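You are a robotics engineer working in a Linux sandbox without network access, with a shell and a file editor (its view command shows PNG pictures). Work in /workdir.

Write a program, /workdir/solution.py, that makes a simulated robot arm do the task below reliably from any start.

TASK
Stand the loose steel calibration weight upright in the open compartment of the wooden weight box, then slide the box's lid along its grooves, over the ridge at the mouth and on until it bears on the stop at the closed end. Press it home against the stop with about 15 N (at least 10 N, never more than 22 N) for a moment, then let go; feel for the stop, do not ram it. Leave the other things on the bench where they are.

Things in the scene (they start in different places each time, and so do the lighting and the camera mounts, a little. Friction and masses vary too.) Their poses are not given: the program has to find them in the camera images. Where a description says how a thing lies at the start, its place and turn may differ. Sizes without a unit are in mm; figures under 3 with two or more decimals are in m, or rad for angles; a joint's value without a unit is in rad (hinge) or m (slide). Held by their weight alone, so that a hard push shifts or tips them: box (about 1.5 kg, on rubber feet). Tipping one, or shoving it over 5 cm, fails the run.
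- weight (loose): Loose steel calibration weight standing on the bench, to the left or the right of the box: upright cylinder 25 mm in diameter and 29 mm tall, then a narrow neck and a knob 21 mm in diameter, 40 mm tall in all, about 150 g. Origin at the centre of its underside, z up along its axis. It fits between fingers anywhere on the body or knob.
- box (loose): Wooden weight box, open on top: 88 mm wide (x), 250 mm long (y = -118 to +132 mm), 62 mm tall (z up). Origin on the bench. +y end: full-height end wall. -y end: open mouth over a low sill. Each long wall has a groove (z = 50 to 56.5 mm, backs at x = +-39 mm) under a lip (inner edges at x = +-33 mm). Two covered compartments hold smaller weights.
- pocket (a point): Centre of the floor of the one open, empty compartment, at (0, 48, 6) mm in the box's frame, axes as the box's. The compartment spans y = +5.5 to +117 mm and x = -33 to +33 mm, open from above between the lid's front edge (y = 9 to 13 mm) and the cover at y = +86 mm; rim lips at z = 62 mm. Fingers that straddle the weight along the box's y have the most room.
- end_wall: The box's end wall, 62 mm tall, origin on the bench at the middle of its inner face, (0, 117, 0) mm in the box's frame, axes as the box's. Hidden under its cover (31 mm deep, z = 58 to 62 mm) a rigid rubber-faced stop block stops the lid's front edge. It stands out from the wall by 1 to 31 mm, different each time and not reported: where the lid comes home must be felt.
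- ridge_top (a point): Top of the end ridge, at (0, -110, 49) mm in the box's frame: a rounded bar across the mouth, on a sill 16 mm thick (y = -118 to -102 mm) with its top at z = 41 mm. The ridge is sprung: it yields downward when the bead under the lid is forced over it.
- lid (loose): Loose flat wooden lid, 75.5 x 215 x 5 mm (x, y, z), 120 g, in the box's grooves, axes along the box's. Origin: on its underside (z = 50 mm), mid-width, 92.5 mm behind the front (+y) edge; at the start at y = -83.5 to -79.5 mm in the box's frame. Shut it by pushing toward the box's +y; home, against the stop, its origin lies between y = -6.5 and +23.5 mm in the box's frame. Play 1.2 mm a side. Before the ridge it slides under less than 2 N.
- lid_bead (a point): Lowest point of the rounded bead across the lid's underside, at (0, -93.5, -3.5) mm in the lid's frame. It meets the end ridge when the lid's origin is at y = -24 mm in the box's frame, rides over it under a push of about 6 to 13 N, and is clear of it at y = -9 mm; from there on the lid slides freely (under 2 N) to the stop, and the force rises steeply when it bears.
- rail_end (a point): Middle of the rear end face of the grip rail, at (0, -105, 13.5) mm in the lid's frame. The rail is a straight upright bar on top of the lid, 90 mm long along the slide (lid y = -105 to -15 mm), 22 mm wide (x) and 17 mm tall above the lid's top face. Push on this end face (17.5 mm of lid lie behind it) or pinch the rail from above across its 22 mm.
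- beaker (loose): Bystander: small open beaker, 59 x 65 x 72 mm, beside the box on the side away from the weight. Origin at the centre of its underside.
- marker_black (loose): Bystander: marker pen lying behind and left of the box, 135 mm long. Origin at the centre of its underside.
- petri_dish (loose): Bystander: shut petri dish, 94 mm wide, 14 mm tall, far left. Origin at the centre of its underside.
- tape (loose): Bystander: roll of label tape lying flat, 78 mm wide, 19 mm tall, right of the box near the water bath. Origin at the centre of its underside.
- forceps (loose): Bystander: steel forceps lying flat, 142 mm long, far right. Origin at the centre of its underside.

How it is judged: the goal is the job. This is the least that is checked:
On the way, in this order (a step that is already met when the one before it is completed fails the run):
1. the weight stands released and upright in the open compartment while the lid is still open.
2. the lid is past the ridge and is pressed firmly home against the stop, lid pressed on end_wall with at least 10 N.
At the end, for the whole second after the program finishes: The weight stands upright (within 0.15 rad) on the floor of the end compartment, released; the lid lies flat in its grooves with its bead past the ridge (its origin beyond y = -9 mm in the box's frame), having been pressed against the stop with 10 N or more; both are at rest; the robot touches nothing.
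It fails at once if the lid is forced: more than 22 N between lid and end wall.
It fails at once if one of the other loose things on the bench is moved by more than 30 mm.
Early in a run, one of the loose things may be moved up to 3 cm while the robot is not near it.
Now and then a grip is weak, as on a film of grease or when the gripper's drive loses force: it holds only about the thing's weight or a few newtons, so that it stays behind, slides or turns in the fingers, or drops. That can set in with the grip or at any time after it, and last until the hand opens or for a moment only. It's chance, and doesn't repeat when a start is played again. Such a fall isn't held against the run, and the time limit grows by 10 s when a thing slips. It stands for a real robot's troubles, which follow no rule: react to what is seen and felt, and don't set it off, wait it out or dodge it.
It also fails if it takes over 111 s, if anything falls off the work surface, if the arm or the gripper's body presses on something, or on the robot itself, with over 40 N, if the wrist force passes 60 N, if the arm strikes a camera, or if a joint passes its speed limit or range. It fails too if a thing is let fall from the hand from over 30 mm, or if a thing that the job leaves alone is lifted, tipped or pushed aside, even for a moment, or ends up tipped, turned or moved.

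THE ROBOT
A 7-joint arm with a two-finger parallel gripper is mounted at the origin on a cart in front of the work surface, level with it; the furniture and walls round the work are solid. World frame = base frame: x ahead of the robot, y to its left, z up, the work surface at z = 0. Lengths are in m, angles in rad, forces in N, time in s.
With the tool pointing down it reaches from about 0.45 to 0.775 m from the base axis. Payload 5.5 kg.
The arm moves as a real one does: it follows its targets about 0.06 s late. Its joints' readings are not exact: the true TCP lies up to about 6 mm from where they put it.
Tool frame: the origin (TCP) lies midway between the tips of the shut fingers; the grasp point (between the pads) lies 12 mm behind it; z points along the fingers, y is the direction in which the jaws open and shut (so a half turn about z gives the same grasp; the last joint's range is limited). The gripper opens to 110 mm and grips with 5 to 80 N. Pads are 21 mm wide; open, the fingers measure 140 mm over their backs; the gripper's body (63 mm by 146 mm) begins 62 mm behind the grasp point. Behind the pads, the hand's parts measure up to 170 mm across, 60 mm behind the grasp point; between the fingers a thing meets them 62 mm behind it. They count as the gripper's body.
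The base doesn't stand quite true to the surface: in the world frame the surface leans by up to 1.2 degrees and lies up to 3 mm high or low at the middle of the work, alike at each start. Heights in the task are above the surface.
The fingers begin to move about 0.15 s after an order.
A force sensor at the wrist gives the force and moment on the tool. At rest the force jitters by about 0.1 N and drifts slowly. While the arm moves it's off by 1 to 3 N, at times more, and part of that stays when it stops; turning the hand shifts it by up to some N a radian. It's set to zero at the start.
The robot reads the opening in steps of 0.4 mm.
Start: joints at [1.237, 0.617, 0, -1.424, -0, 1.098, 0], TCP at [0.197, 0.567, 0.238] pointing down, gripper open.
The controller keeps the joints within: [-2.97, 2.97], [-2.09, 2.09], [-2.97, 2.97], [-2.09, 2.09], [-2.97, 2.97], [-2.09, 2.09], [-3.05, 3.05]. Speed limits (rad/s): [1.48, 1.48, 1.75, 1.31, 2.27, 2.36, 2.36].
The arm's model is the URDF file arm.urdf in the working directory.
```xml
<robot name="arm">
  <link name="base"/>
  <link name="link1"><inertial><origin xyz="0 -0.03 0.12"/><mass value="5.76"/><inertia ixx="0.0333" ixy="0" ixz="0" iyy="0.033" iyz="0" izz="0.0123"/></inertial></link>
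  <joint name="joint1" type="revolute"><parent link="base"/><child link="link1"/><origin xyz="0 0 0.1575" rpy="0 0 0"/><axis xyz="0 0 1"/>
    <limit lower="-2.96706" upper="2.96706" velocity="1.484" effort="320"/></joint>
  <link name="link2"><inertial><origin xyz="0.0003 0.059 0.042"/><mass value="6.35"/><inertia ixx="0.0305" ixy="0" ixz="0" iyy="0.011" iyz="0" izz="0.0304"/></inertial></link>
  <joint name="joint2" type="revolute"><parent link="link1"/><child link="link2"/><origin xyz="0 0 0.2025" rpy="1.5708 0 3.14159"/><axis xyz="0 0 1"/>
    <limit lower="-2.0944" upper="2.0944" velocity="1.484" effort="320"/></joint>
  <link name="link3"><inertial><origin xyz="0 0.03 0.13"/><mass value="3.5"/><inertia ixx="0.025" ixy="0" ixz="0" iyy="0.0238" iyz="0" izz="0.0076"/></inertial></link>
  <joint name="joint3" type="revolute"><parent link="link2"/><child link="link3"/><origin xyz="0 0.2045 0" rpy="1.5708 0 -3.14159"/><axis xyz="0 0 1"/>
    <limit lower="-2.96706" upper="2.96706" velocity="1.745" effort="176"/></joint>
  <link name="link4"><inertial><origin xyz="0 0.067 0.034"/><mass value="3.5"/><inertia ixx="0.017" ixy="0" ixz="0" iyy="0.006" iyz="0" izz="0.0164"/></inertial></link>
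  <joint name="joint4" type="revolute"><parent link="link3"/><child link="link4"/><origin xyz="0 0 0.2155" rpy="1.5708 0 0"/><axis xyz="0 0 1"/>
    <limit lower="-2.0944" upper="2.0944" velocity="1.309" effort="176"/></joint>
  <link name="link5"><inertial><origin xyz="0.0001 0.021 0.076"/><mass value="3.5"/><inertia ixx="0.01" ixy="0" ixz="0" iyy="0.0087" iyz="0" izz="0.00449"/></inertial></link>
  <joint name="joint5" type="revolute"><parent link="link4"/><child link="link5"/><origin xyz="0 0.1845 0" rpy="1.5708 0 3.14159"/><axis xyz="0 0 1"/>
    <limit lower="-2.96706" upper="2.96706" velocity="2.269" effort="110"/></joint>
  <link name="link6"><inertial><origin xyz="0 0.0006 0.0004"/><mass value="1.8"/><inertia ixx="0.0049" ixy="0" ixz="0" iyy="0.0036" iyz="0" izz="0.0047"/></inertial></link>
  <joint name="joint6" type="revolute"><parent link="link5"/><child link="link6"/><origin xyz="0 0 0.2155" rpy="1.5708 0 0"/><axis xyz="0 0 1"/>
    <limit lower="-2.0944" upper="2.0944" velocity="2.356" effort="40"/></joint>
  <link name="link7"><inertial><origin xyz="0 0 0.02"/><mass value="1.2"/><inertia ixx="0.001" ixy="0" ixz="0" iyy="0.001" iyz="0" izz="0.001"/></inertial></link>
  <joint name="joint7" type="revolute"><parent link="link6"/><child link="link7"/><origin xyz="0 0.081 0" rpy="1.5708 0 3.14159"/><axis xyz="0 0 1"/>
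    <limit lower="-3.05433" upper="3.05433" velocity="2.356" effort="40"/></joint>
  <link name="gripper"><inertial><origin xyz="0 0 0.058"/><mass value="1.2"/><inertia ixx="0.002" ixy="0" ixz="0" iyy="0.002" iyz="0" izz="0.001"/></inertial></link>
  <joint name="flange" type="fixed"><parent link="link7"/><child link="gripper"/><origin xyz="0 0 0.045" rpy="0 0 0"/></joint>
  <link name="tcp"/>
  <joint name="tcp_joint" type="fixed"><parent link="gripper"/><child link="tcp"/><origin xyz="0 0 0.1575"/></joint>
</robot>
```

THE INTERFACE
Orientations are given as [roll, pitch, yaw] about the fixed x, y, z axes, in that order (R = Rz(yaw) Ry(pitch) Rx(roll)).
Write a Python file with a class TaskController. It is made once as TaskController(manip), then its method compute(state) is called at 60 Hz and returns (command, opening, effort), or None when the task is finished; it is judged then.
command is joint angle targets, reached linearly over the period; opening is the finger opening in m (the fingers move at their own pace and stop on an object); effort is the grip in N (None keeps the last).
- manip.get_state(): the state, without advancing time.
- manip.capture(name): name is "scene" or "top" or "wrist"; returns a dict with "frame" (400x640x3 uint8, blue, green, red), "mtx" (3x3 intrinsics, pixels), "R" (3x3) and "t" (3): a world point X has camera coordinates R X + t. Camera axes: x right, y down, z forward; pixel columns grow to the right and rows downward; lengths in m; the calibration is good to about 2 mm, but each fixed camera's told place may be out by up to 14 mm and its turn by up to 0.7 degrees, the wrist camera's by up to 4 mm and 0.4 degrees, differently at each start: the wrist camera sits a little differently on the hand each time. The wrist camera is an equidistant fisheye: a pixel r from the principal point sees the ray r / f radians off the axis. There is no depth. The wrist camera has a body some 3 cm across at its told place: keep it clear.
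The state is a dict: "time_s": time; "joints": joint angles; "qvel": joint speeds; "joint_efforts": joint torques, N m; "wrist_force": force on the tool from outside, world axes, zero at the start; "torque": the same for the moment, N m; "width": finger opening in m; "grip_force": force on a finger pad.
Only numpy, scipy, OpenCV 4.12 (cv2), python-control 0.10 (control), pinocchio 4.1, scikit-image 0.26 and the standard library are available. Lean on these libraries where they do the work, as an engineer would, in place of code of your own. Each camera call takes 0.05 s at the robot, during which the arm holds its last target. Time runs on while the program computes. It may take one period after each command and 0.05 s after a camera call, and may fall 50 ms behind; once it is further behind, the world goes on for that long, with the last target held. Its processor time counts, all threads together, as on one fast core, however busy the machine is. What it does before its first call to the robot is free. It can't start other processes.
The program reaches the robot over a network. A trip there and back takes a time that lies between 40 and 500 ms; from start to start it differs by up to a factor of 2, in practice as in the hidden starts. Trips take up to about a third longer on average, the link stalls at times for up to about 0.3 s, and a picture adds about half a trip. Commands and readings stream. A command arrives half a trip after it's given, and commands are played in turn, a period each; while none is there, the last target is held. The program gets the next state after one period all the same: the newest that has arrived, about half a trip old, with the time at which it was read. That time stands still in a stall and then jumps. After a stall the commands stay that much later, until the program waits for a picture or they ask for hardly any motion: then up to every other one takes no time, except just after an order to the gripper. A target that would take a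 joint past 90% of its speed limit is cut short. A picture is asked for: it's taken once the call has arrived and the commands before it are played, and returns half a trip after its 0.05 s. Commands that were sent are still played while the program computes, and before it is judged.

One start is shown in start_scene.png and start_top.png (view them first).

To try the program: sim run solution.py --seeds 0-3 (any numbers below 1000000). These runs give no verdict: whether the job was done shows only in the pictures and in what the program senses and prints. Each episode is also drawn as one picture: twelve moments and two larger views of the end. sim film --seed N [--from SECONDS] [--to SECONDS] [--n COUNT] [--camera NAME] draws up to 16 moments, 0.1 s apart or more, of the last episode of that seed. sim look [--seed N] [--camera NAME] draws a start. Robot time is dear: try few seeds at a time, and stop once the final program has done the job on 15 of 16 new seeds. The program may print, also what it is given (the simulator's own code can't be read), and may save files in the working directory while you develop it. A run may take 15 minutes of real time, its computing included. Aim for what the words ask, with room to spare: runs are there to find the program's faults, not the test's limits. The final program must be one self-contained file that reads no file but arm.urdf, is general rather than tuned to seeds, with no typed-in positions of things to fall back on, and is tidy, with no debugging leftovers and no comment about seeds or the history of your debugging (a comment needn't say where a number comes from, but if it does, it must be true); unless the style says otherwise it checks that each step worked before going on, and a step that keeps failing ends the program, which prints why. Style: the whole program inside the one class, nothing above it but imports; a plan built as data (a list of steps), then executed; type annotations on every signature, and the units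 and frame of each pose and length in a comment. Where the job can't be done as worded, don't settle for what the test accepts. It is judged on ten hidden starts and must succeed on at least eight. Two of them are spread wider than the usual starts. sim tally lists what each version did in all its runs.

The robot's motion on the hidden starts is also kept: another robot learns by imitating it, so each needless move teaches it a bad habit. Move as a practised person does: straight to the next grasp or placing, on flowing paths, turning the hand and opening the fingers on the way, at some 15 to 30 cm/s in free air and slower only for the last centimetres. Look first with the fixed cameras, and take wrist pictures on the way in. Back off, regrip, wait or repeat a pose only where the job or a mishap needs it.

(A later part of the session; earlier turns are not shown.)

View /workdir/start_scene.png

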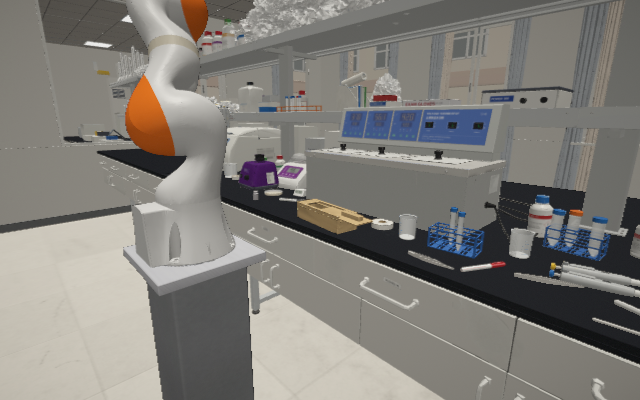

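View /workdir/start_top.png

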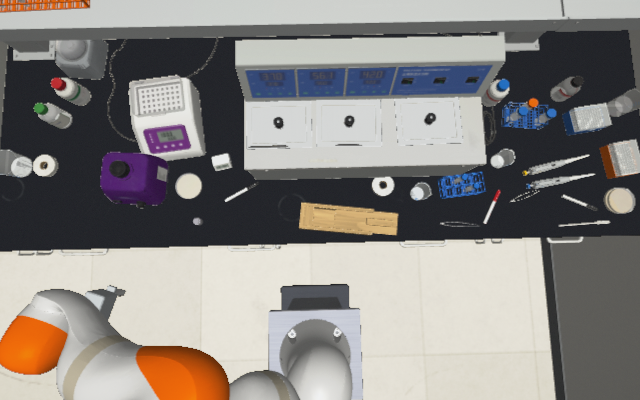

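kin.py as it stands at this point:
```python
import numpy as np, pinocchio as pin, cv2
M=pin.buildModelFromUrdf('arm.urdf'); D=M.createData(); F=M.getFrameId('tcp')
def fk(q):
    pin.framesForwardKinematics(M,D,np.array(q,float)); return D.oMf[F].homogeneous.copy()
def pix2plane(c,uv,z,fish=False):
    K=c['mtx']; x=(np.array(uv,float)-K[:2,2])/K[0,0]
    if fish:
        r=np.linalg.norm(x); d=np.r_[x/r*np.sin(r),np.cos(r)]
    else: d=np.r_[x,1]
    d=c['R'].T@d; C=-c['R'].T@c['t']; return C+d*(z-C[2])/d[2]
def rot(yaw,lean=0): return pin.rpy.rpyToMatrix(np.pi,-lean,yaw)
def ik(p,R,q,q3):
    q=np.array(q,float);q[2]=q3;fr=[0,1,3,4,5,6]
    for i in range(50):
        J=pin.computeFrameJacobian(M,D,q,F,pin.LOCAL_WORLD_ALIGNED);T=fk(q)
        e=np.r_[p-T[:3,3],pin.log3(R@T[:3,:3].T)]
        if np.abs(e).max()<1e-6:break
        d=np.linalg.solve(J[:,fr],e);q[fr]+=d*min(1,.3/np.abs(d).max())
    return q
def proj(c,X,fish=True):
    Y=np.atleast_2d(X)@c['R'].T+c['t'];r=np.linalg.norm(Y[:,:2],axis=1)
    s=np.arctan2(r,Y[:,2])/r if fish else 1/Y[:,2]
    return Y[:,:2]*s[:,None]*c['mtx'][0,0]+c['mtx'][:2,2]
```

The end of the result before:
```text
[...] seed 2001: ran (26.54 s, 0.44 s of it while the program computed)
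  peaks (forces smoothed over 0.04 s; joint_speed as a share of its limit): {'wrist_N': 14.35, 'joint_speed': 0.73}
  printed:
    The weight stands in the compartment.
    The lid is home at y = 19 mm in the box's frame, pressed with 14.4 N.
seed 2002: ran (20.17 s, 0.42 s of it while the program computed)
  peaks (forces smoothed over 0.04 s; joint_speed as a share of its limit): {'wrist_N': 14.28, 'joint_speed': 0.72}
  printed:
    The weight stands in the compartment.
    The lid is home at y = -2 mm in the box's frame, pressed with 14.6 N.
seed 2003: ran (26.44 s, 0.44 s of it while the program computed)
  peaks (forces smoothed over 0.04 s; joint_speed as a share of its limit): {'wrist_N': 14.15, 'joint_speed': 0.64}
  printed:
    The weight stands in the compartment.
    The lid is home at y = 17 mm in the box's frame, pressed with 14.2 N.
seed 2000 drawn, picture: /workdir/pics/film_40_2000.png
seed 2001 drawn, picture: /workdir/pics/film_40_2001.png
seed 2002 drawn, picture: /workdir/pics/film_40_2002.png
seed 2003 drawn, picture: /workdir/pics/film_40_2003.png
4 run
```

```bash
cd /workdir && cat > ends.py <<'EOF'
import sys,glob,cv2,numpy as np
rows=[cv2.putText(cv2.imread(sorted(glob.glob(f'pics/film_*_{s}.png'))[-1])[675:].copy(),s,(10,60),0,1,(0,255,255),2) for s in sys.argv[1:]]
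cv2.imwrite('m.png',cv2.resize(np.vstack(rows),None,fx=.85,fy=.85,interpolation=cv2.INTER_AREA))
EOF
python3 ends.py 2000 2001 2002 2003; sim film --seed 2000 --from 3 --to 21 --n 16 --camera wrist
```

View /workdir/m.png

```text
picture: /workdir/pics/part_7_2000.png
```

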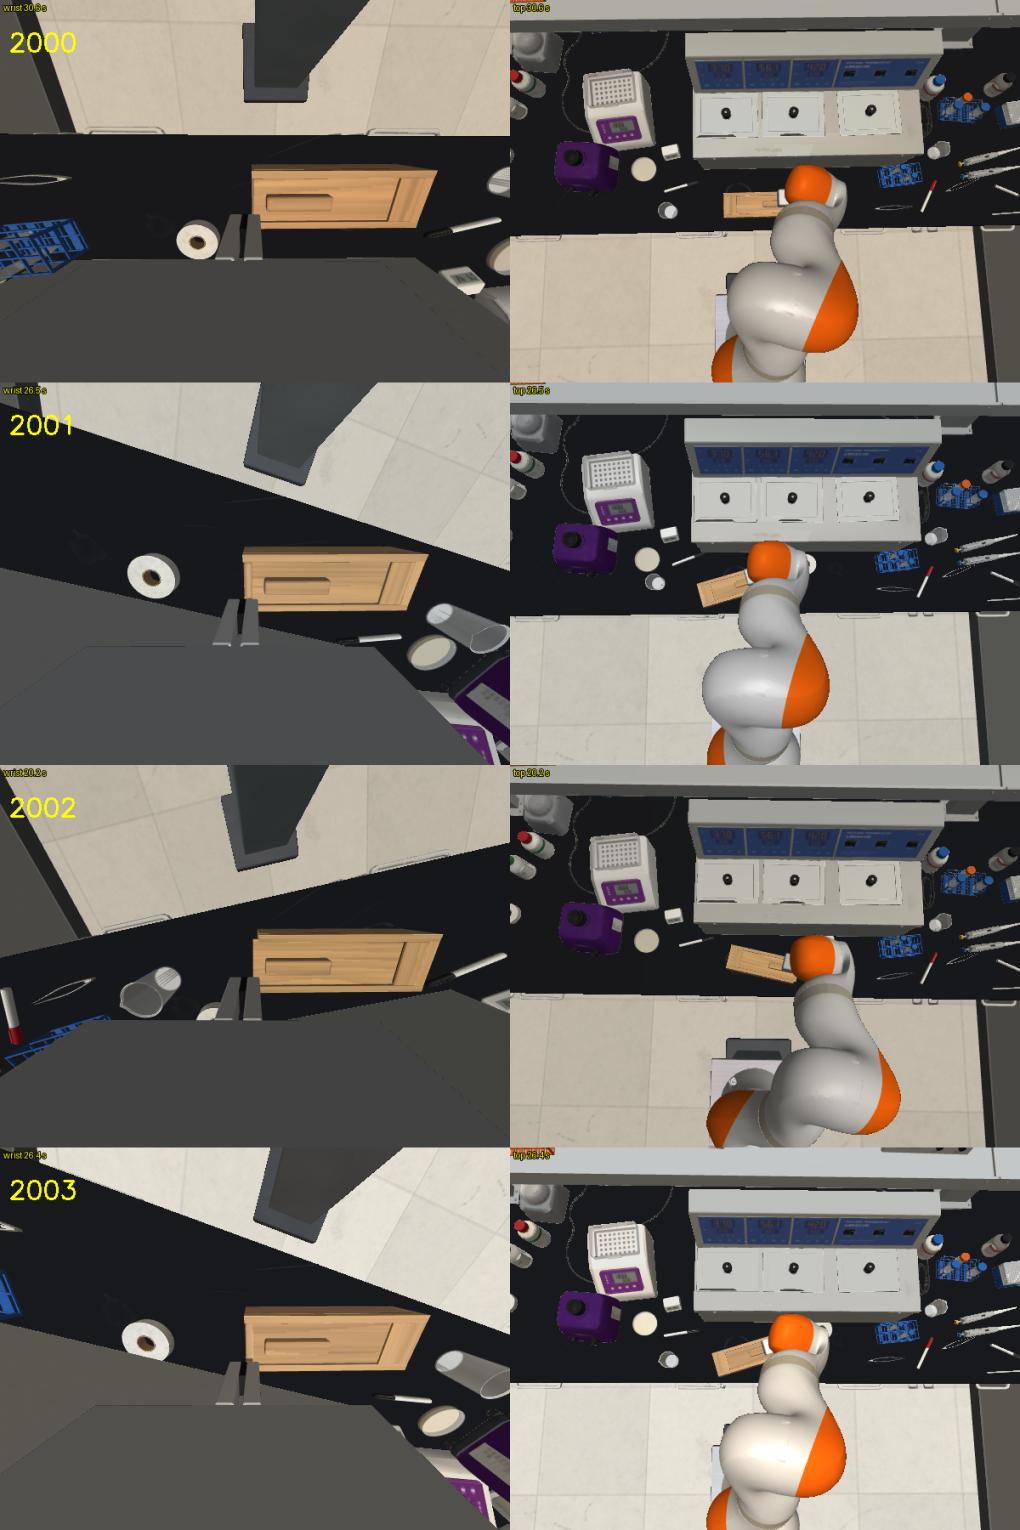

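View /workdir/pics/part_7_2000.png

```bash
cd /workdir && sim run solution.py --seeds 2004-2007 && python3 ends.py 2004 2005 2006 2007
```

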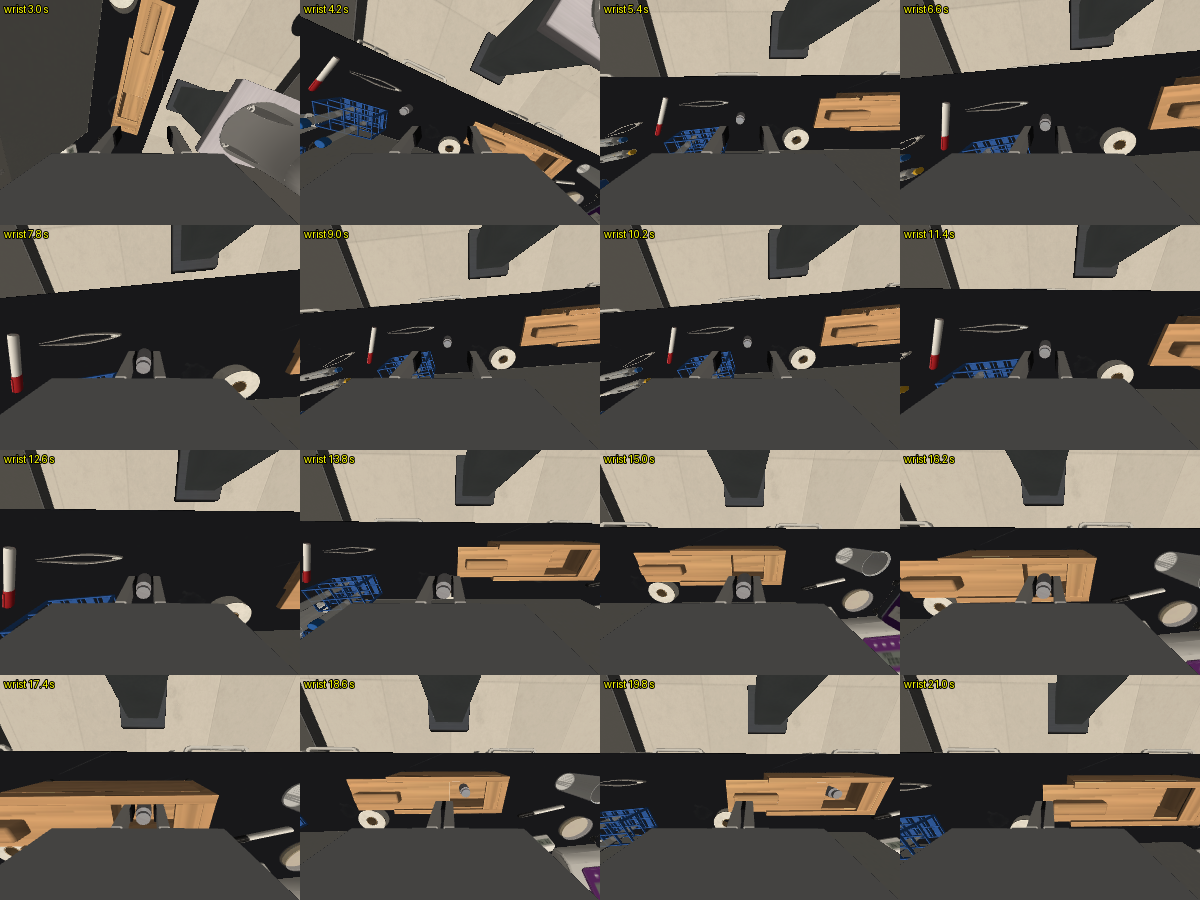

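```text
seed 2004: ran (26.63 s, 0.44 s of it while the program computed)
  peaks (forces smoothed over 0.04 s; joint_speed as a share of its limit): {'wrist_N': 14.26, 'joint_speed': 0.72}
  printed:
    The weight stands in the compartment.
    The lid is home at y = 19 mm in the box's frame, pressed with 14.4 N.
seed 2005: ran (24.15 s, 0.42 s of it while the program computed)
  peaks (forces smoothed over 0.04 s; joint_speed as a share of its limit): {'wrist_N': 14.76, 'joint_speed': 0.72}
  printed:
    The weight stands in the compartment.
    The lid is home at y = 24 mm in the box's frame, pressed with 14.3 N.
seed 2006: ran (21.61 s, 0.44 s of it while the program computed)
  peaks (forces smoothed over 0.04 s; joint_speed as a share of its limit): {'wrist_N': 14.51, 'joint_speed': 0.73}
  printed:
    The weight stands in the compartment.
    The lid is home at y = -3 mm in the box's frame, pressed with 14.4 N.
seed 2007: ran (27.47 s, 1.24 s of it while the program computed)
  peaks (forces smoothed over 0.04 s; joint_speed as a share of its limit): {'wrist_N': 14.6, 'joint_speed': 0.78}
  printed:
    Could not carry the weight: it slipped from the fingers.
    The weight stands in the compartment.
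    The lid is home at y = 4 mm in the box's frame, pressed with 14.3 N.
seed 2004 drawn, picture: /workdir/pics/film_44_2004.png
seed 2005 drawn, picture: /workdir/pics/film_44_2005.png
seed 2006 drawn, picture: /workdir/pics/film_44_2006.png
seed 2007 drawn, picture: /workdir/pics/film_44_2007.png
4 run
```

View /workdir/m.png

```bash
cd /workdir && sim film --seed 2007 --from 4 --to 19 --n 16 --camera wrist
```

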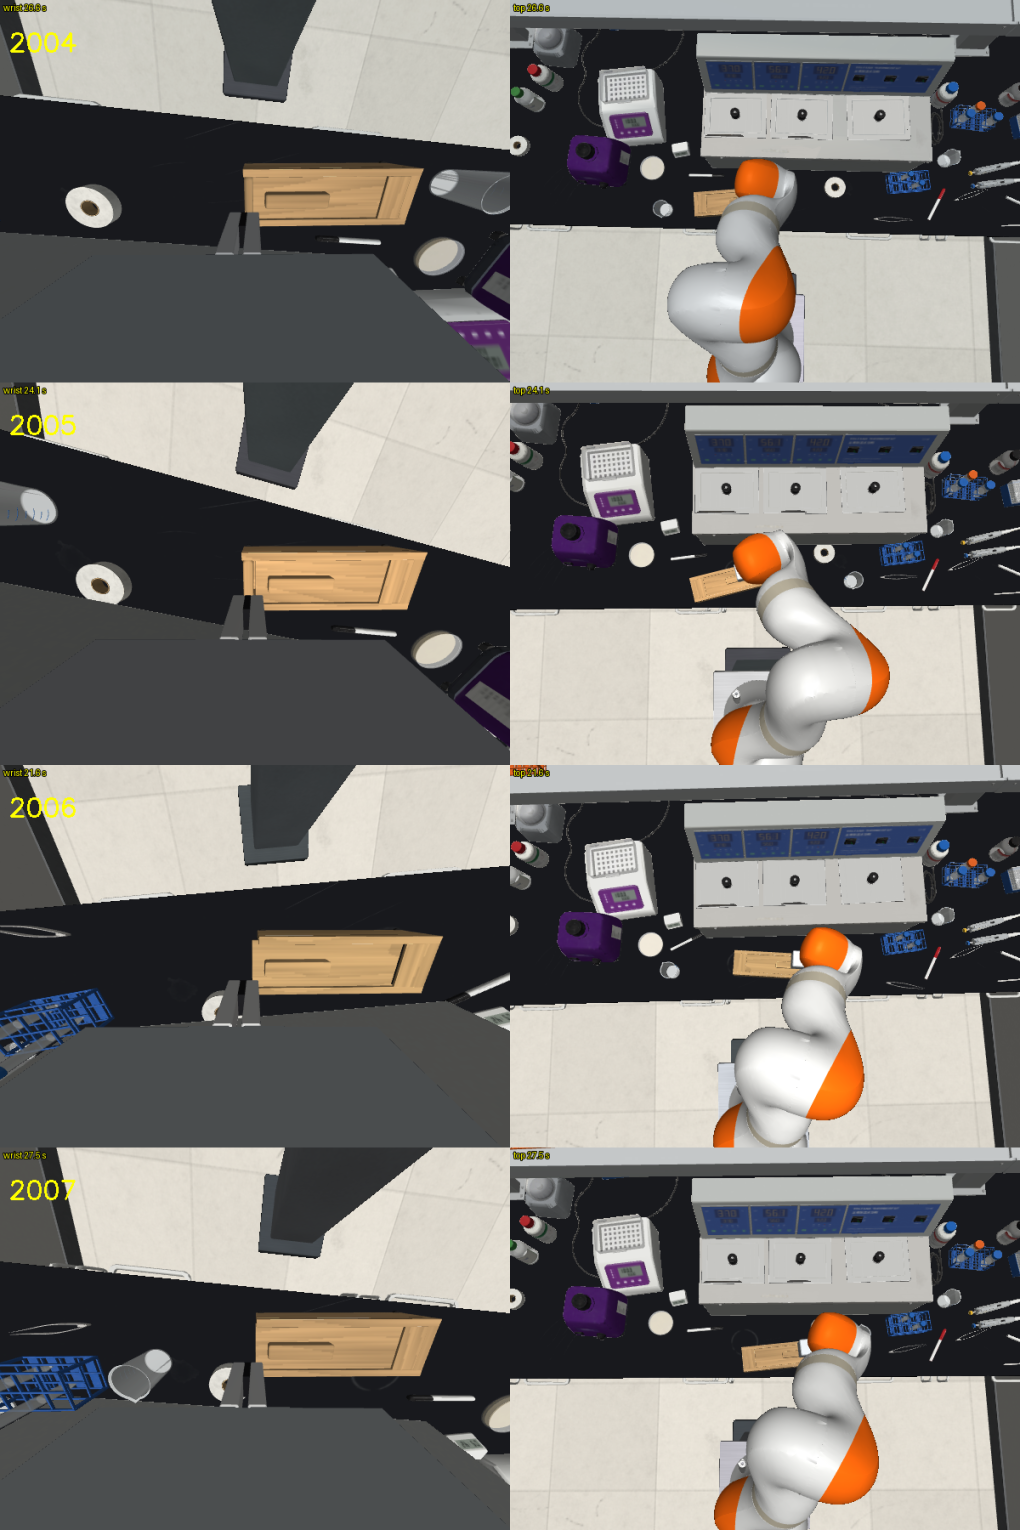

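```text
picture: /workdir/pics/part_8_2007.png
```

View /workdir/pics/part_8_2007.png

```bash
cd /workdir && python3 - <<'EOF'
import pickle
from kin import *
np.set_printoptions(precision=1,suppress=True,linewidth=170)
P,L=pickle.load(open('d/r025.pkl','rb'))
S=[i for i in range(1,len(L)) if L[i]['step'].startswith('carry') and not L[i-1]['step'].startswith('carry')]
for i0 in S:
    print('lift')
    for l in L[i0-12:i0+45:3]:
        s=l['st'];print(round(s['time_s'],2),fk(np.array(s['joints']))[:3,3]*1e3,round(s['width']*1e3,1),round(s['grip_force'],1),s['wrist_force']-l['rest'])
EOF
```

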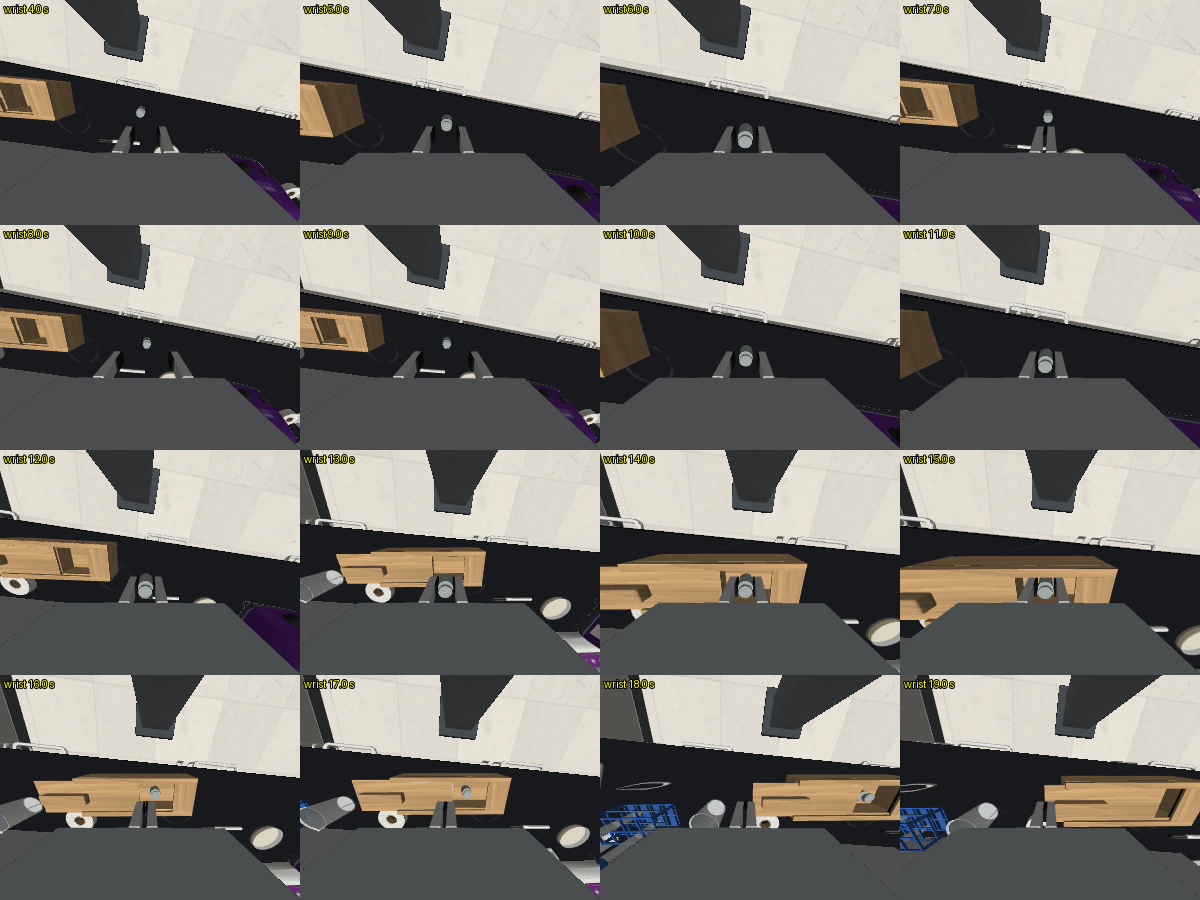

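```text
lift
7.55 [ 471.1 -450.5    9.9] 38.0 0.0 [-0.6 -0.2  0. ]
7.59 [ 471.1 -450.5    9.9] 38.0 0.0 [-0.3 -0.1  0.1]
7.64 [ 471.2 -450.5   10. ] 38.0 0.0 [-0.2  0.   0.2]
7.69 [ 471.1 -450.5   10. ] 36.3 0.0 [-0.3  0.   0.1]
7.74 [ 471.1 -450.5   10. ] 24.6 17.8 [-1.6 -3.  -0.9]
7.8 [ 471.1 -450.5   10. ] 24.6 16.0 [-0.3  0.2  0. ]
7.85 [ 471.1 -450.6   10. ] 24.6 16.0 [-0.5  0.1  0.3]
7.89 [ 471.1 -450.5   10. ] 24.6 16.0 [-0.3 -0.   0.2]
7.95 [ 471.1 -450.5   10. ] 24.6 11.7 [-0.3 -0.4  0.2]
8.0 [ 471.1 -450.5   10. ] 24.6 9.1 [-0.1 -0.2 -0.1]
8.04 [ 471.1 -450.5   10. ] 24.6 8.8 [-0.  -0.3 -0.3]
8.1 [ 471.1 -450.5   10.2] 24.6 8.8 [-0.1 -0.1 -1.3]
8.15 [ 471.1 -450.4   11.3] 24.6 8.8 [-0.2 -0.3 -2.3]
8.19 [ 470.9 -450.4   13.3] 24.6 8.7 [-0.4 -0.3 -3.1]
8.25 [ 470.9 -450.3   18.7] 24.3 8.8 [ 0.3  0.6 -3.4]
8.28 [ 470.9 -450.3   23.1] 24.3 8.7 [-0.2  1.8 -2.6]
8.35 [ 471.  -450.4   34. ] 20.1 8.6 [-0.5 -0.9 -1.5]
8.38 [ 471.  -450.5   40. ] 20.1 8.7 [-0.9  0.1 -0.9]
8.44 [ 471.1 -450.5   50.7] 6.3 0.0 [-1.2 -0.2  0.3]
lift
12.23 [ 471.8 -451.     9.7] 38.0 0.0 [-0.   0.3 -0.2]
12.28 [ 471.8 -451.     9.8] 38.0 0.0 [0.1 0.2 0.1]
12.33 [ 471.8 -451.     9.8] 38.0 0.0 [-0.   0.3  0.2]
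12.38 [ 471.8 -451.1    9.8] 36.3 0.0 [-0.1  0.3  0.2]
12.44 [ 471.9 -451.     9.8] 24.3 16.0 [0.4 0.2 2.2]
12.48 [ 471.8 -451.1    9.8] 24.3 16.0 [-0.1  0.3  0.8]
12.53 [ 471.8 -451.     9.8] 24.3 16.0 [-0.2  0.4  0.9]
12.58 [ 471.8 -451.1    9.8] 24.3 16.0 [-0.1  0.4  0.6]
12.63 [ 471.8 -451.     9.8] 24.3 16.0 [-0.1  0.2  0.8]
12.68 [ 471.8 -451.1    9.9] 24.3 16.0 [-0.1  0.3  0.7]
12.73 [ 471.8 -451.1    9.8] 24.3 16.0 [0.1 0.2 0.2]
12.78 [ 471.8 -451.     9.9] 24.3 16.0 [ 0.1  0.1 -2. ]
12.84 [ 471.7 -450.9   11.1] 24.3 16.0 [ 0.2  0.1 -3.2]
12.88 [ 471.6 -450.9   13.1] 24.3 16.0 [ 0.5 -0.4 -3.5]
12.93 [ 471.6 -450.8   16.7] 24.3 16.0 [ 0.   0.  -3.8]
12.98 [ 471.6 -450.8   24.1] 24.3 16.0 [-0.5  0.2 -3.4]
13.04 [ 471.6 -450.9   33.5] 24.3 16.0 [ 0.4 -1.1  1.1]
13.09 [ 471.7 -451.    41.6] 24.3 16.0 [ 0.7  0.  -3.1]
13.13 [ 471.7 -451.    49. ] 24.3 16.0 [-0.2 -0.  -2.3]
```

```bash
cd /workdir && sim run solution.py --seeds 2008-2011 && python3 ends.py 2008 2009 2010 2011
```

View /workdir/m.png

```text
seed 2008: ran (25.94 s, 0.46 s of it while the program computed)
  peaks (forces smoothed over 0.04 s; joint_speed as a share of its limit): {'wrist_N': 14.46, 'joint_speed': 0.73}
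  printed:
    The weight stands in the compartment.
    The lid is home at y = 23 mm in the box's frame, pressed with 14.7 N.
seed 2009: ran (20.69 s, 0.42 s of it while the program computed)
  peaks (forces smoothed over 0.04 s; joint_speed as a share of its limit): {'wrist_N': 14.45, 'joint_speed': 0.73}
  printed:
    The weight stands in the compartment.
    The lid is home at y = 3 mm in the box's frame, pressed with 14.7 N.
seed 2010: ran (29.79 s, 0.42 s of it while the program computed)
  peaks (forces smoothed over 0.04 s; joint_speed as a share of its limit): {'wrist_N': 14.8, 'joint_speed': 0.72}
  printed:
    The weight stands in the compartment.
    The lid is home at y = 20 mm in the box's frame, pressed with 14.3 N.
seed 2011: ran (27.17 s, 0.38 s of it while the program computed)
  peaks (forces smoothed over 0.04 s; joint_speed as a share of its limit): {'wrist_N': 14.64, 'joint_speed': 0.72}
  printed:
    The weight stands in the compartment.
    The lid is home at y = 24 mm in the box's frame, pressed with 14.6 N.
seed 2008 drawn, picture: /workdir/pics/film_48_2008.png
seed 2009 drawn, picture: /workdir/pics/film_48_2009.png
seed 2010 drawn, picture: /workdir/pics/film_48_2010.png
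seed 2011 drawn, picture: /workdir/pics/film_48_2011.png
4 run
```

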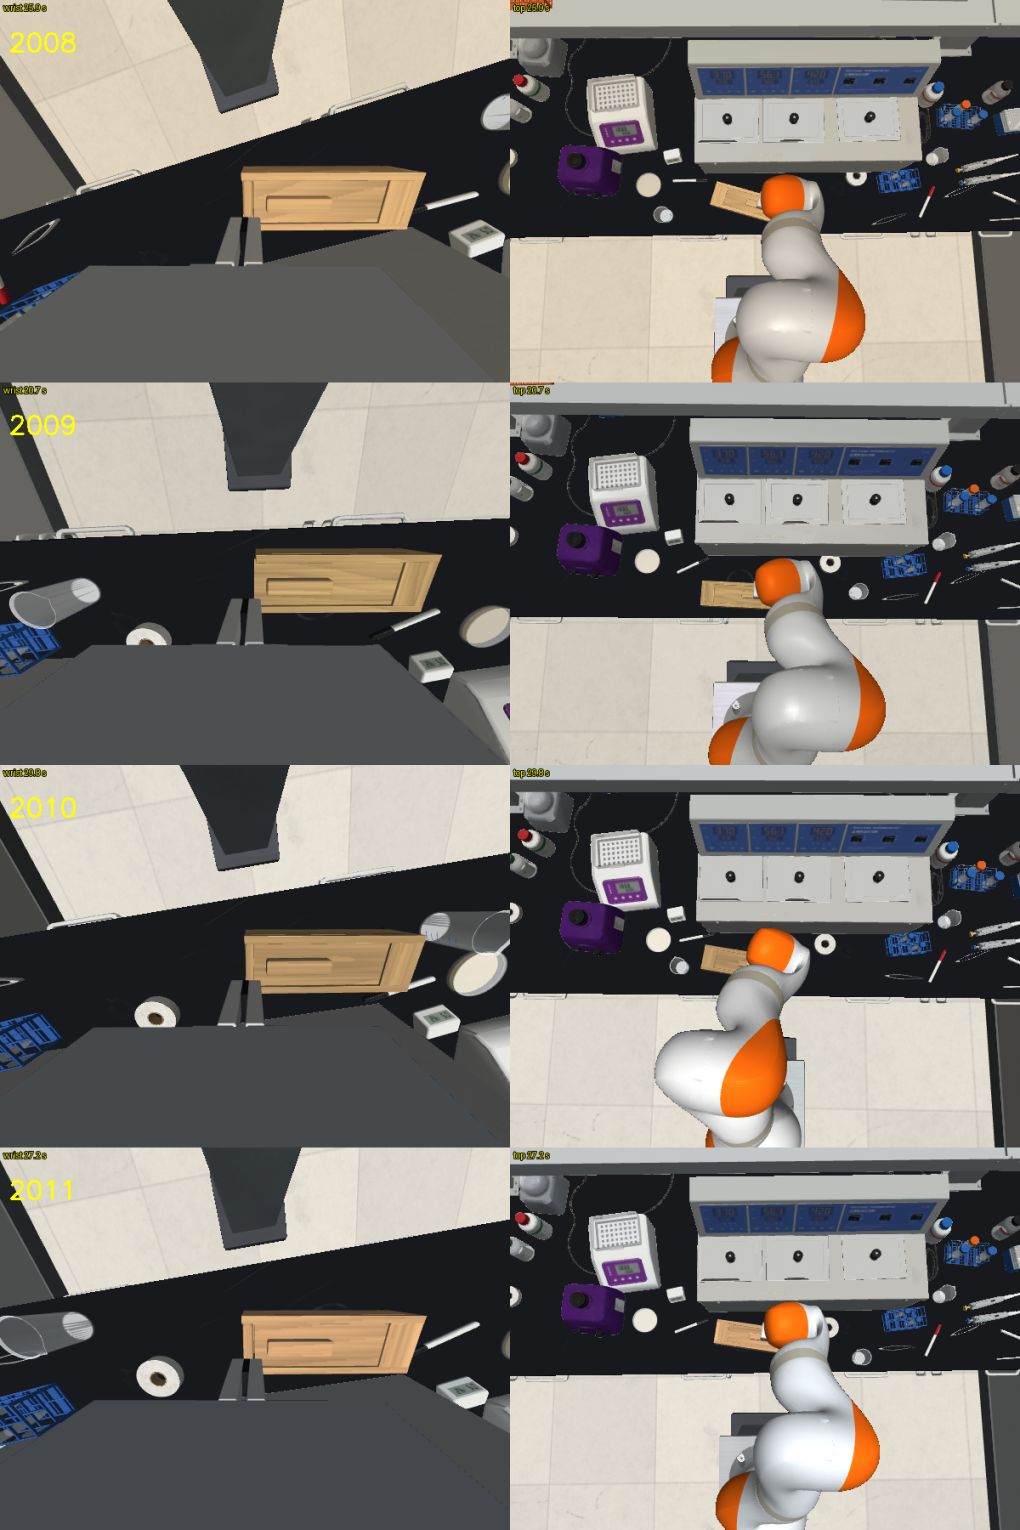

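```bash
cd /workdir && sim run solution.py --seeds 2012-2015 && python3 ends.py 2012 2013 2014 2015
```

View /workdir/m.png

```bash
cd /workdir && md5sum solution.py; sim tally; grep -nE "seed|debug|TODO|open\(" solution.py
```

```text
seed 2012: ran (28.97 s, 0.42 s of it while the program computed)
  peaks (forces smoothed over 0.04 s; joint_speed as a share of its limit): {'wrist_N': 14.17, 'joint_speed': 0.71}
  printed:
    The weight stands in the compartment.
    The lid is home at y = 23 mm in the box's frame, pressed with 14.5 N.
seed 2013: ran (22.99 s, 0.42 s of it while the program computed)
  peaks (forces smoothed over 0.04 s; joint_speed as a share of its limit): {'wrist_N': 14.13, 'joint_speed': 0.61}
  printed:
    The weight stands in the compartment.
    The lid is home at y = -3 mm in the box's frame, pressed with 14.0 N.
seed 2014: ran (19.52 s, 0.41 s of it while the program computed)
  peaks (forces smoothed over 0.04 s; joint_speed as a share of its limit): {'wrist_N': 14.34, 'joint_speed': 0.72}
  printed:
    The weight stands in the compartment.
    The lid is home at y = 4 mm in the box's frame, pressed with 14.0 N.
seed 2015: stopped at 4.28 s: the arm or the gripper's body pressed on something with over 40 N (gripper body/arm wrist3 on water_bath_c13) (4.28 s, 0.14 s of it while the program computed)
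  peaks (forces smoothed over 0.04 s; joint_speed as a share of its limit): {'wrist_N': 43.81, 'joint_speed': 0.73}
seed 2012 drawn, picture: /workdir/pics/film_52_2012.png
seed 2013 drawn, picture: /workdir/pics/film_52_2013.png
seed 2014 drawn, picture: /workdir/pics/film_52_2014.png
seed 2015 drawn, picture: /workdir/pics/film_52_2015.png
4 run
```

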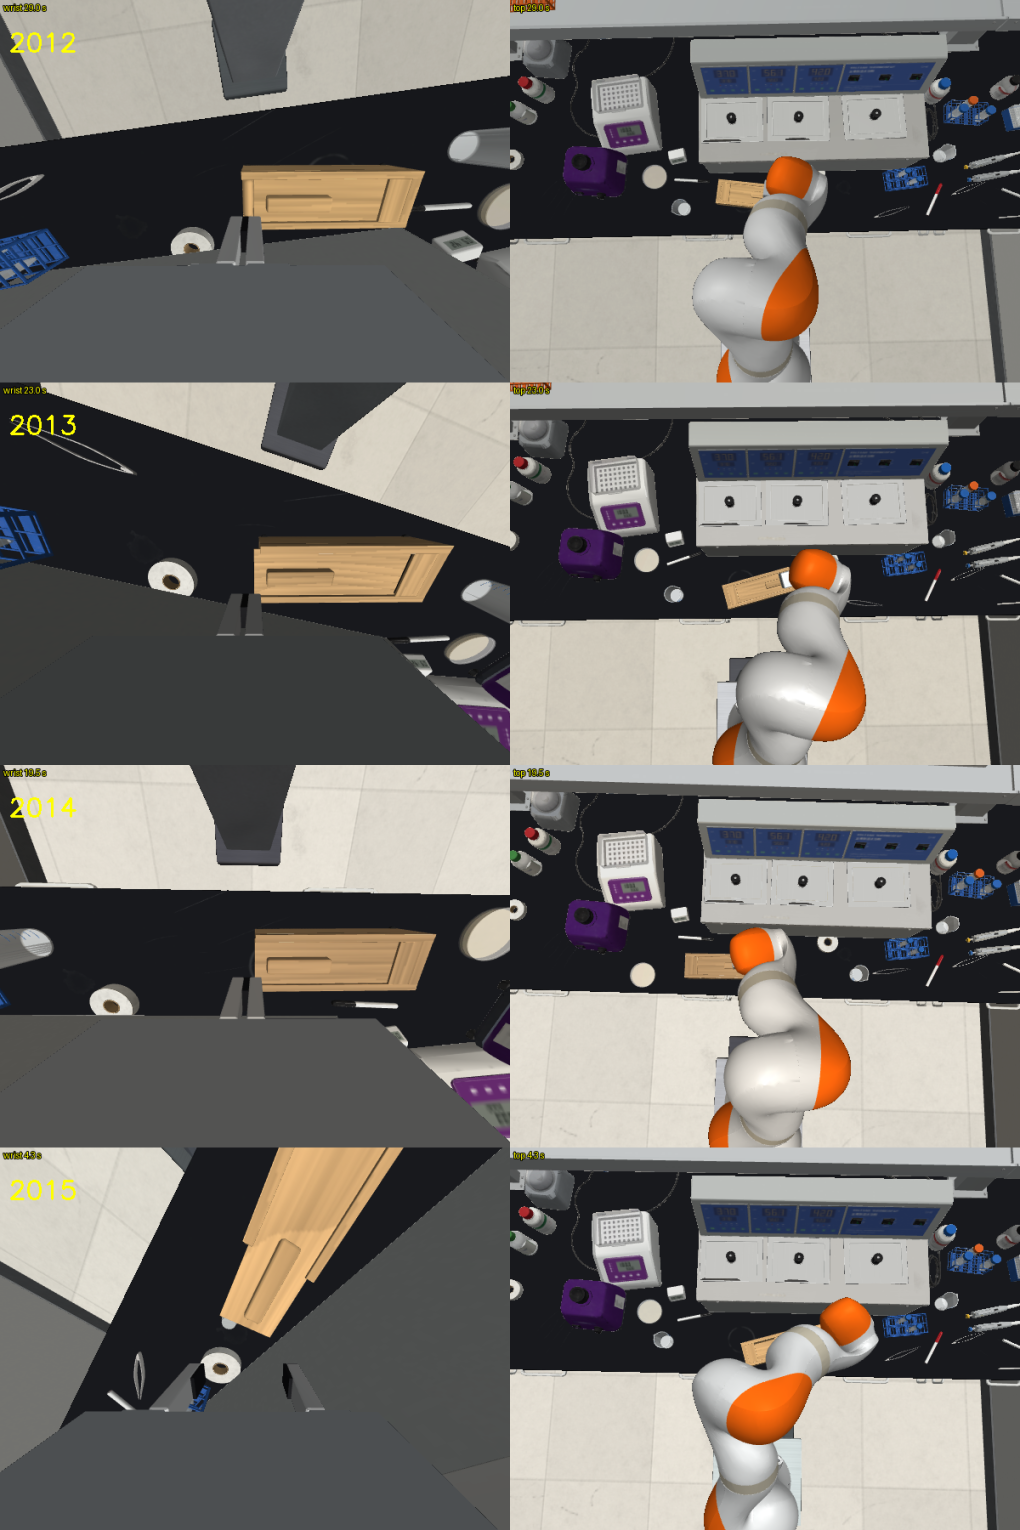

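```text
a37c71a0aeedc0fb9e28fd401bd0b015  solution.py
versions 1-9: 16 runs
version 10, dev_drop.py: 2 runs, on seeds 12,18; peak wrist force 62 N, highest fall 51 mm, largest shift of a thing to be left alone 0 mm
version 11, dev_drop.py: 1 runs, on seeds 23; peak wrist force 65 N, highest fall 44 mm, largest shift of a thing to be left alone 0 mm
version 12, dev_drop.py: 1 runs, on seeds 24; peak wrist force 14 N, highest fall 0 mm, largest shift of a thing to be left alone 0 mm
version 13, dev_drop.py: 1 runs, on seeds 18; peak wrist force 16 N, highest fall 31 mm, largest shift of a thing to be left alone 0 mm
version 14, dev_drop.py: 1 runs, on seeds 11; peak wrist force 43 N, highest fall 26 mm, largest shift of a thing to be left alone 0 mm
version 15, dev_drop.py: 1 runs, on seeds 12; peak wrist force 8 N, highest fall 63 mm, largest shift of a thing to be left alone 0 mm
version 16, dev_drop.py: 1 runs, on seeds 24; peak wrist force 14 N, highest fall 0 mm, largest shift of a thing to be left alone 0 mm
version 17, dev_drop.py: 1 runs, on seeds 11; peak wrist force 5 N, highest fall 33 mm, largest shift of a thing to be left alone 0 mm
version 18, dev_drop.py: 1 runs, on seeds 34; peak wrist force 15 N, highest fall 64 mm, largest shift of a thing to be left alone 0 mm
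version 19, solution.py: 8 runs, on seeds 1000-1007; peak wrist force 15 N, highest fall 0 mm, largest shift of a thing to be left alone 0 mm
version 20, dev.py: 2 runs, on seeds 1003,1005; peak wrist force 14 N, highest fall 0 mm, largest shift of a thing to be left alone 0 mm
version 21, solution.py as it stands: 16 runs, on seeds 2000-2015; peak wrist force 44 N, highest fall 12 mm, largest shift of a thing to be left alone 0 mm
```

```bash
cd /workdir && sim look --seed 2015 --camera top; sim film --seed 2015 --from 2.8 --to 4.3 --n 8 --camera top; ls -t pics | head -3; ls L | head -3; python3 -c "
import cv2;print(cv2.imread('L/'+__import__('os').listdir('L')[0]).shape)"
```

```text
picture: /workdir/pics/look_160.png
picture: /workdir/pics/part_9_2015.png
part_9_2015.png
look_160.png
film_52_2015.png
scene_17.png
top_0.png
top_1.png
(400, 640, 3)
```

```bash
cd /workdir && cat > f15.py <<'EOF'
import pickle,solution
from kin import *
np.set_printoptions(precision=3,suppress=True,linewidth=170)
d=pickle.load(open('d/p0.pkl','rb'));im=cv2.imread('pics/look_160.png');print(im.shape)
if im.shape[:2]!=(400,640):im=cv2.resize(im,(640,400),interpolation=cv2.INTER_AREA)
cv2.imwrite('L/top_2015.png',im)
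class Mp:
    def get_state(s):return dict(d['st'])
    def capture(s,n):return dict(d['top'],frame=im)
c=solution.TaskController(Mp());list(c._survey());sh=c._shoot('top')
print('box',c.box[:3,3],c._box_yaw(),'discs',c._find_discs(sh),'foot',c.foot,c._in_box(c.foot),'turn',c.turn)
g,cost=c._grasp_pose(c.foot);print(g,cost)
gap=lambda k,P:1e3*solution.ndimage.map_coordinates(c.gaps[k],((P-c.cells[0,0])/c.CELL).T,order=1,mode='nearest').min()
p=g+[-.015,0,.116,0,0];path,_=c._path(((p,c.FAST),))
for q in [*path[-70::10],p]:print(q,np.array([gap('apparatus',s) for s in c._sections(q)]).round())
v=c._plan_view(sh,0);v[c.gaps['apparatus']<0,2]=255;v=cv2.resize(v,None,fx=2.5,fy=2.5)
for s in c._sections(p):
    for q in s:cv2.circle(v,tuple((((q-c.cells[0,0])/c.CELL+.5)*2.5)[::-1].astype(int)),1,(0,255,0),-1)
cv2.imwrite('m.png',np.vstack([v[::-1,::-1],cv2.resize(im[140:260,170:480],(1240,480))[:,:v.shape[1]]]))
EOF
python3 f15.py
```

View /workdir/m.png

View /workdir/pics/part_9_2015.png

```text
(400, 640, 3)
box [ 0.463 -0.058 -0.   ] 0.2379025534190995 discs [array([ 0.52 , -0.275,  0.   ])] foot [ 0.52  -0.275  0.   ] [ 0.004 -0.224  0.   ] turn 0.0
[ 0.52  -0.275  0.009  1.896 -0.24 ] 44.422736323516496
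[ 0.458  0.032  0.165  2.781 -0.154] [ 87.  45. 102.  94.]
[ 0.461 -0.014  0.16   2.663 -0.166] [73. 43. 98. 91.]
[ 0.46  -0.06   0.154  2.537 -0.178] [ 68.  48. 100.  92.]
[ 0.454 -0.106  0.148  2.4   -0.191] [ 69.  54. 105.  97.]
[ 0.46  -0.151  0.142  2.262 -0.205] [55. 53. 93. 84.]
[ 0.475 -0.194  0.136  2.134 -0.217] [35. 41. 74. 65.]
[ 0.491 -0.238  0.13   2.006 -0.229] [16. 30. 55. 45.]
[ 0.505 -0.275  0.125  1.896 -0.24 ] [-3. 19. 35. 25.]
```

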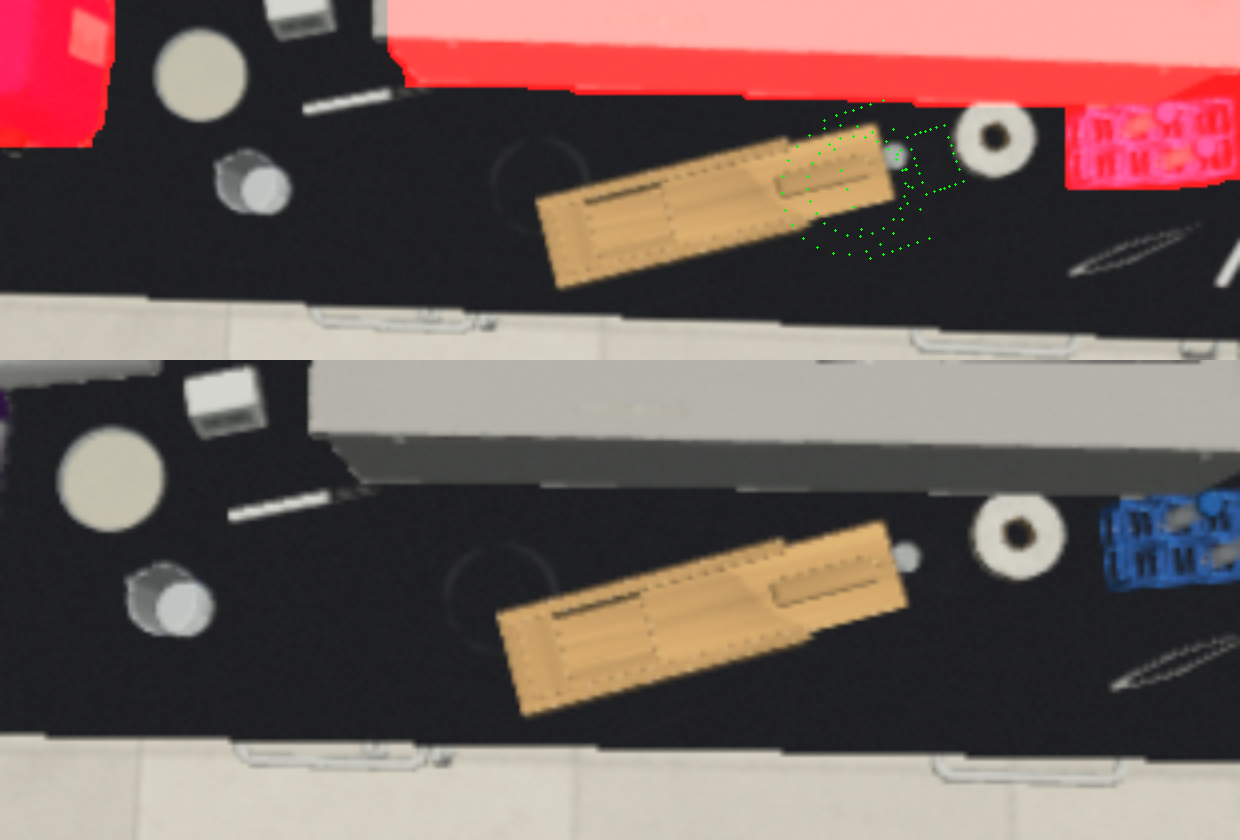

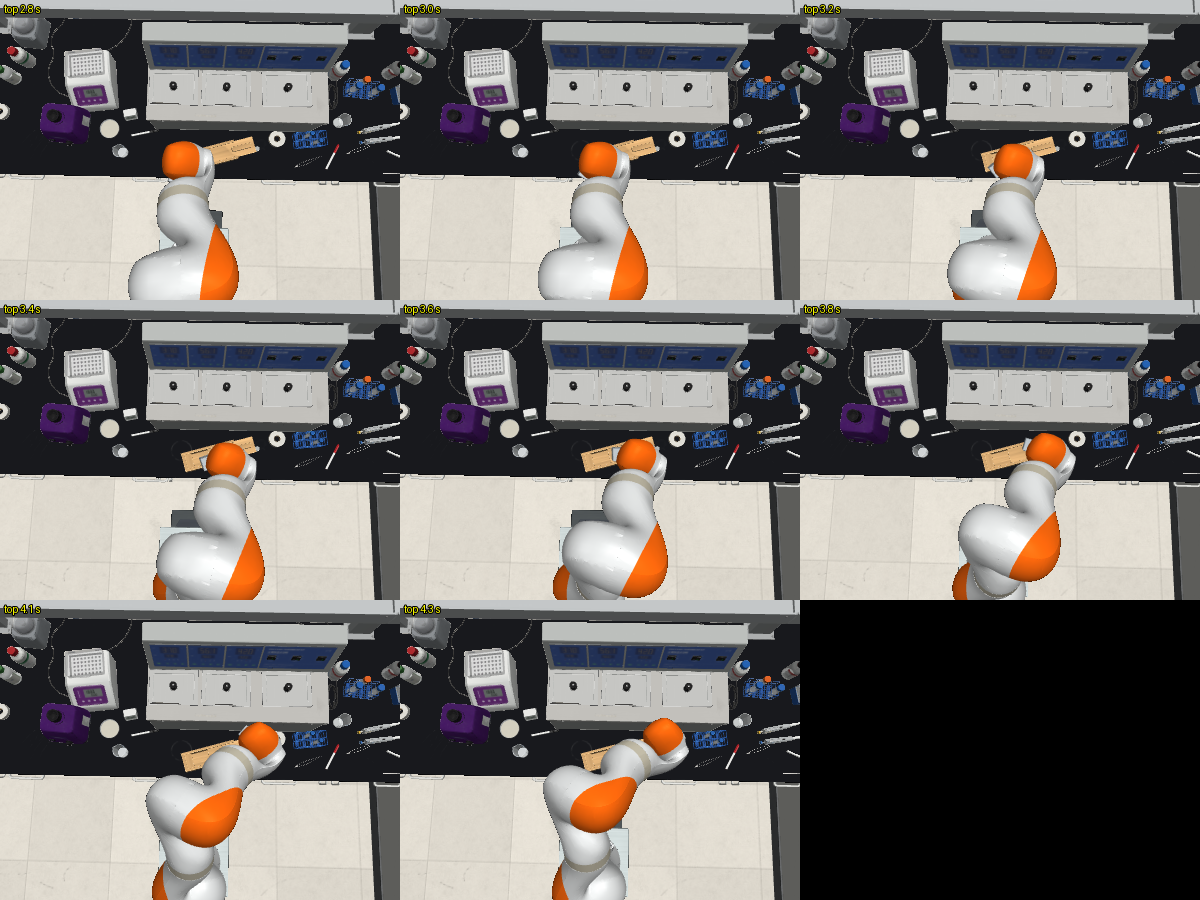

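```bash
cd /workdir && cat > rk.py <<'EOF'
import glob,pickle,solution
from kin import *
from scipy.stats import norm
np.set_printoptions(precision=1,suppress=True,linewidth=170)
d=pickle.load(open('d/p0.pkl','rb'))
class Mp:
    def get_state(s):return dict(d['st'])
    def capture(s,n):return s.c
R=[]
for f in sorted(glob.glob('L/top_*.png')):
    m=Mp();m.c=dict(d['top']);m.c['frame']=cv2.imread(f);c=solution.TaskController(m);list(c._survey())
    # the bath only: apparatus behind x = 0.55 m between the mixer and the rack
    A=(c.gaps['apparatus']<0)&(c.cells[...,0]>.565)&(c.cells[...,1]<.26);G=c._gap_map(A)
    gap=lambda P:1e3*solution.ndimage.map_coordinates(G,((P-c.cells[0,0])/c.CELL).T,order=1,mode='nearest').min()
    g,cost=c._grasp_pose(c.foot);p=g+[-.015,0,.116,0,0]
    path,_=c._path(((p,c.FAST),));hov=min(min(gap(s) for s in c._sections(q)) for q in path[::-6])
    c.axis=c.UP;c.gaps['neighbours']=c.gaps['things'];hid=c._lid_hides_weight()
    if hid:c.lid_y=-.027;g,cost=c._grasp_pose(c.foot)
    R.append([int(f[6:-4]),hov,min(gap(s) for s in c._sections(g)),cost,hid,np.degrees(g[3]-c.turn-c._box_yaw()),c._box_gap(c.foot[:2])*1e3])
R=np.array(R);print('seed hover_gap grasp_gap cost hid turn boxgap');print(R[np.argsort(R[:,1])][:14])
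print(len(R),'expected share of hover hits',norm.cdf(-R[:,1]/7.5).mean(),'grasp hits',norm.cdf(-R[:,2]/4).mean())
EOF
python3 rk.py
```

```text
seed hover_gap grasp_gap cost hid turn boxgap
[[2015.    -3.5  -18.5   44.4    0.    95.    20.4]
 [  10.    12.4   -5.1   13.4    0.   -15.   167.5]
 [ 196.    15.6   -1.4   13.3    0.   -15.   113.6]
 [ 210.    20.1   10.5    0.2    0.     0.   159.9]
 [ 143.    21.5    6.6    4.     0.   -35.   200.9]
 [ 198.    23.7   11.4    0.5    0.   -10.    96.9]
 [ 197.    24.8   11.5    0.6    0.    45.    30. ]
 [ 172.    25.    11.7    0.     0.     0.    66.2]
 [ 193.    25.9   10.9    0.2    0.   -20.   269.9]
 [ 136.    25.9   10.9    0.2    0.     0.    40.6]
 [ 155.    26.2   11.2    0.5    0.     0.   285.4]
 [ 164.    26.4   14.     0.     0.     0.   111.9]
 [  27.    27.    15.2    0.     0.     0.    41.3]
 [  31.    27.9   12.9    0.7    0.     0.    53.6]]
158 expected share of hover hits 0.004780348149010101 grasp hits 0.01647435452129819
```

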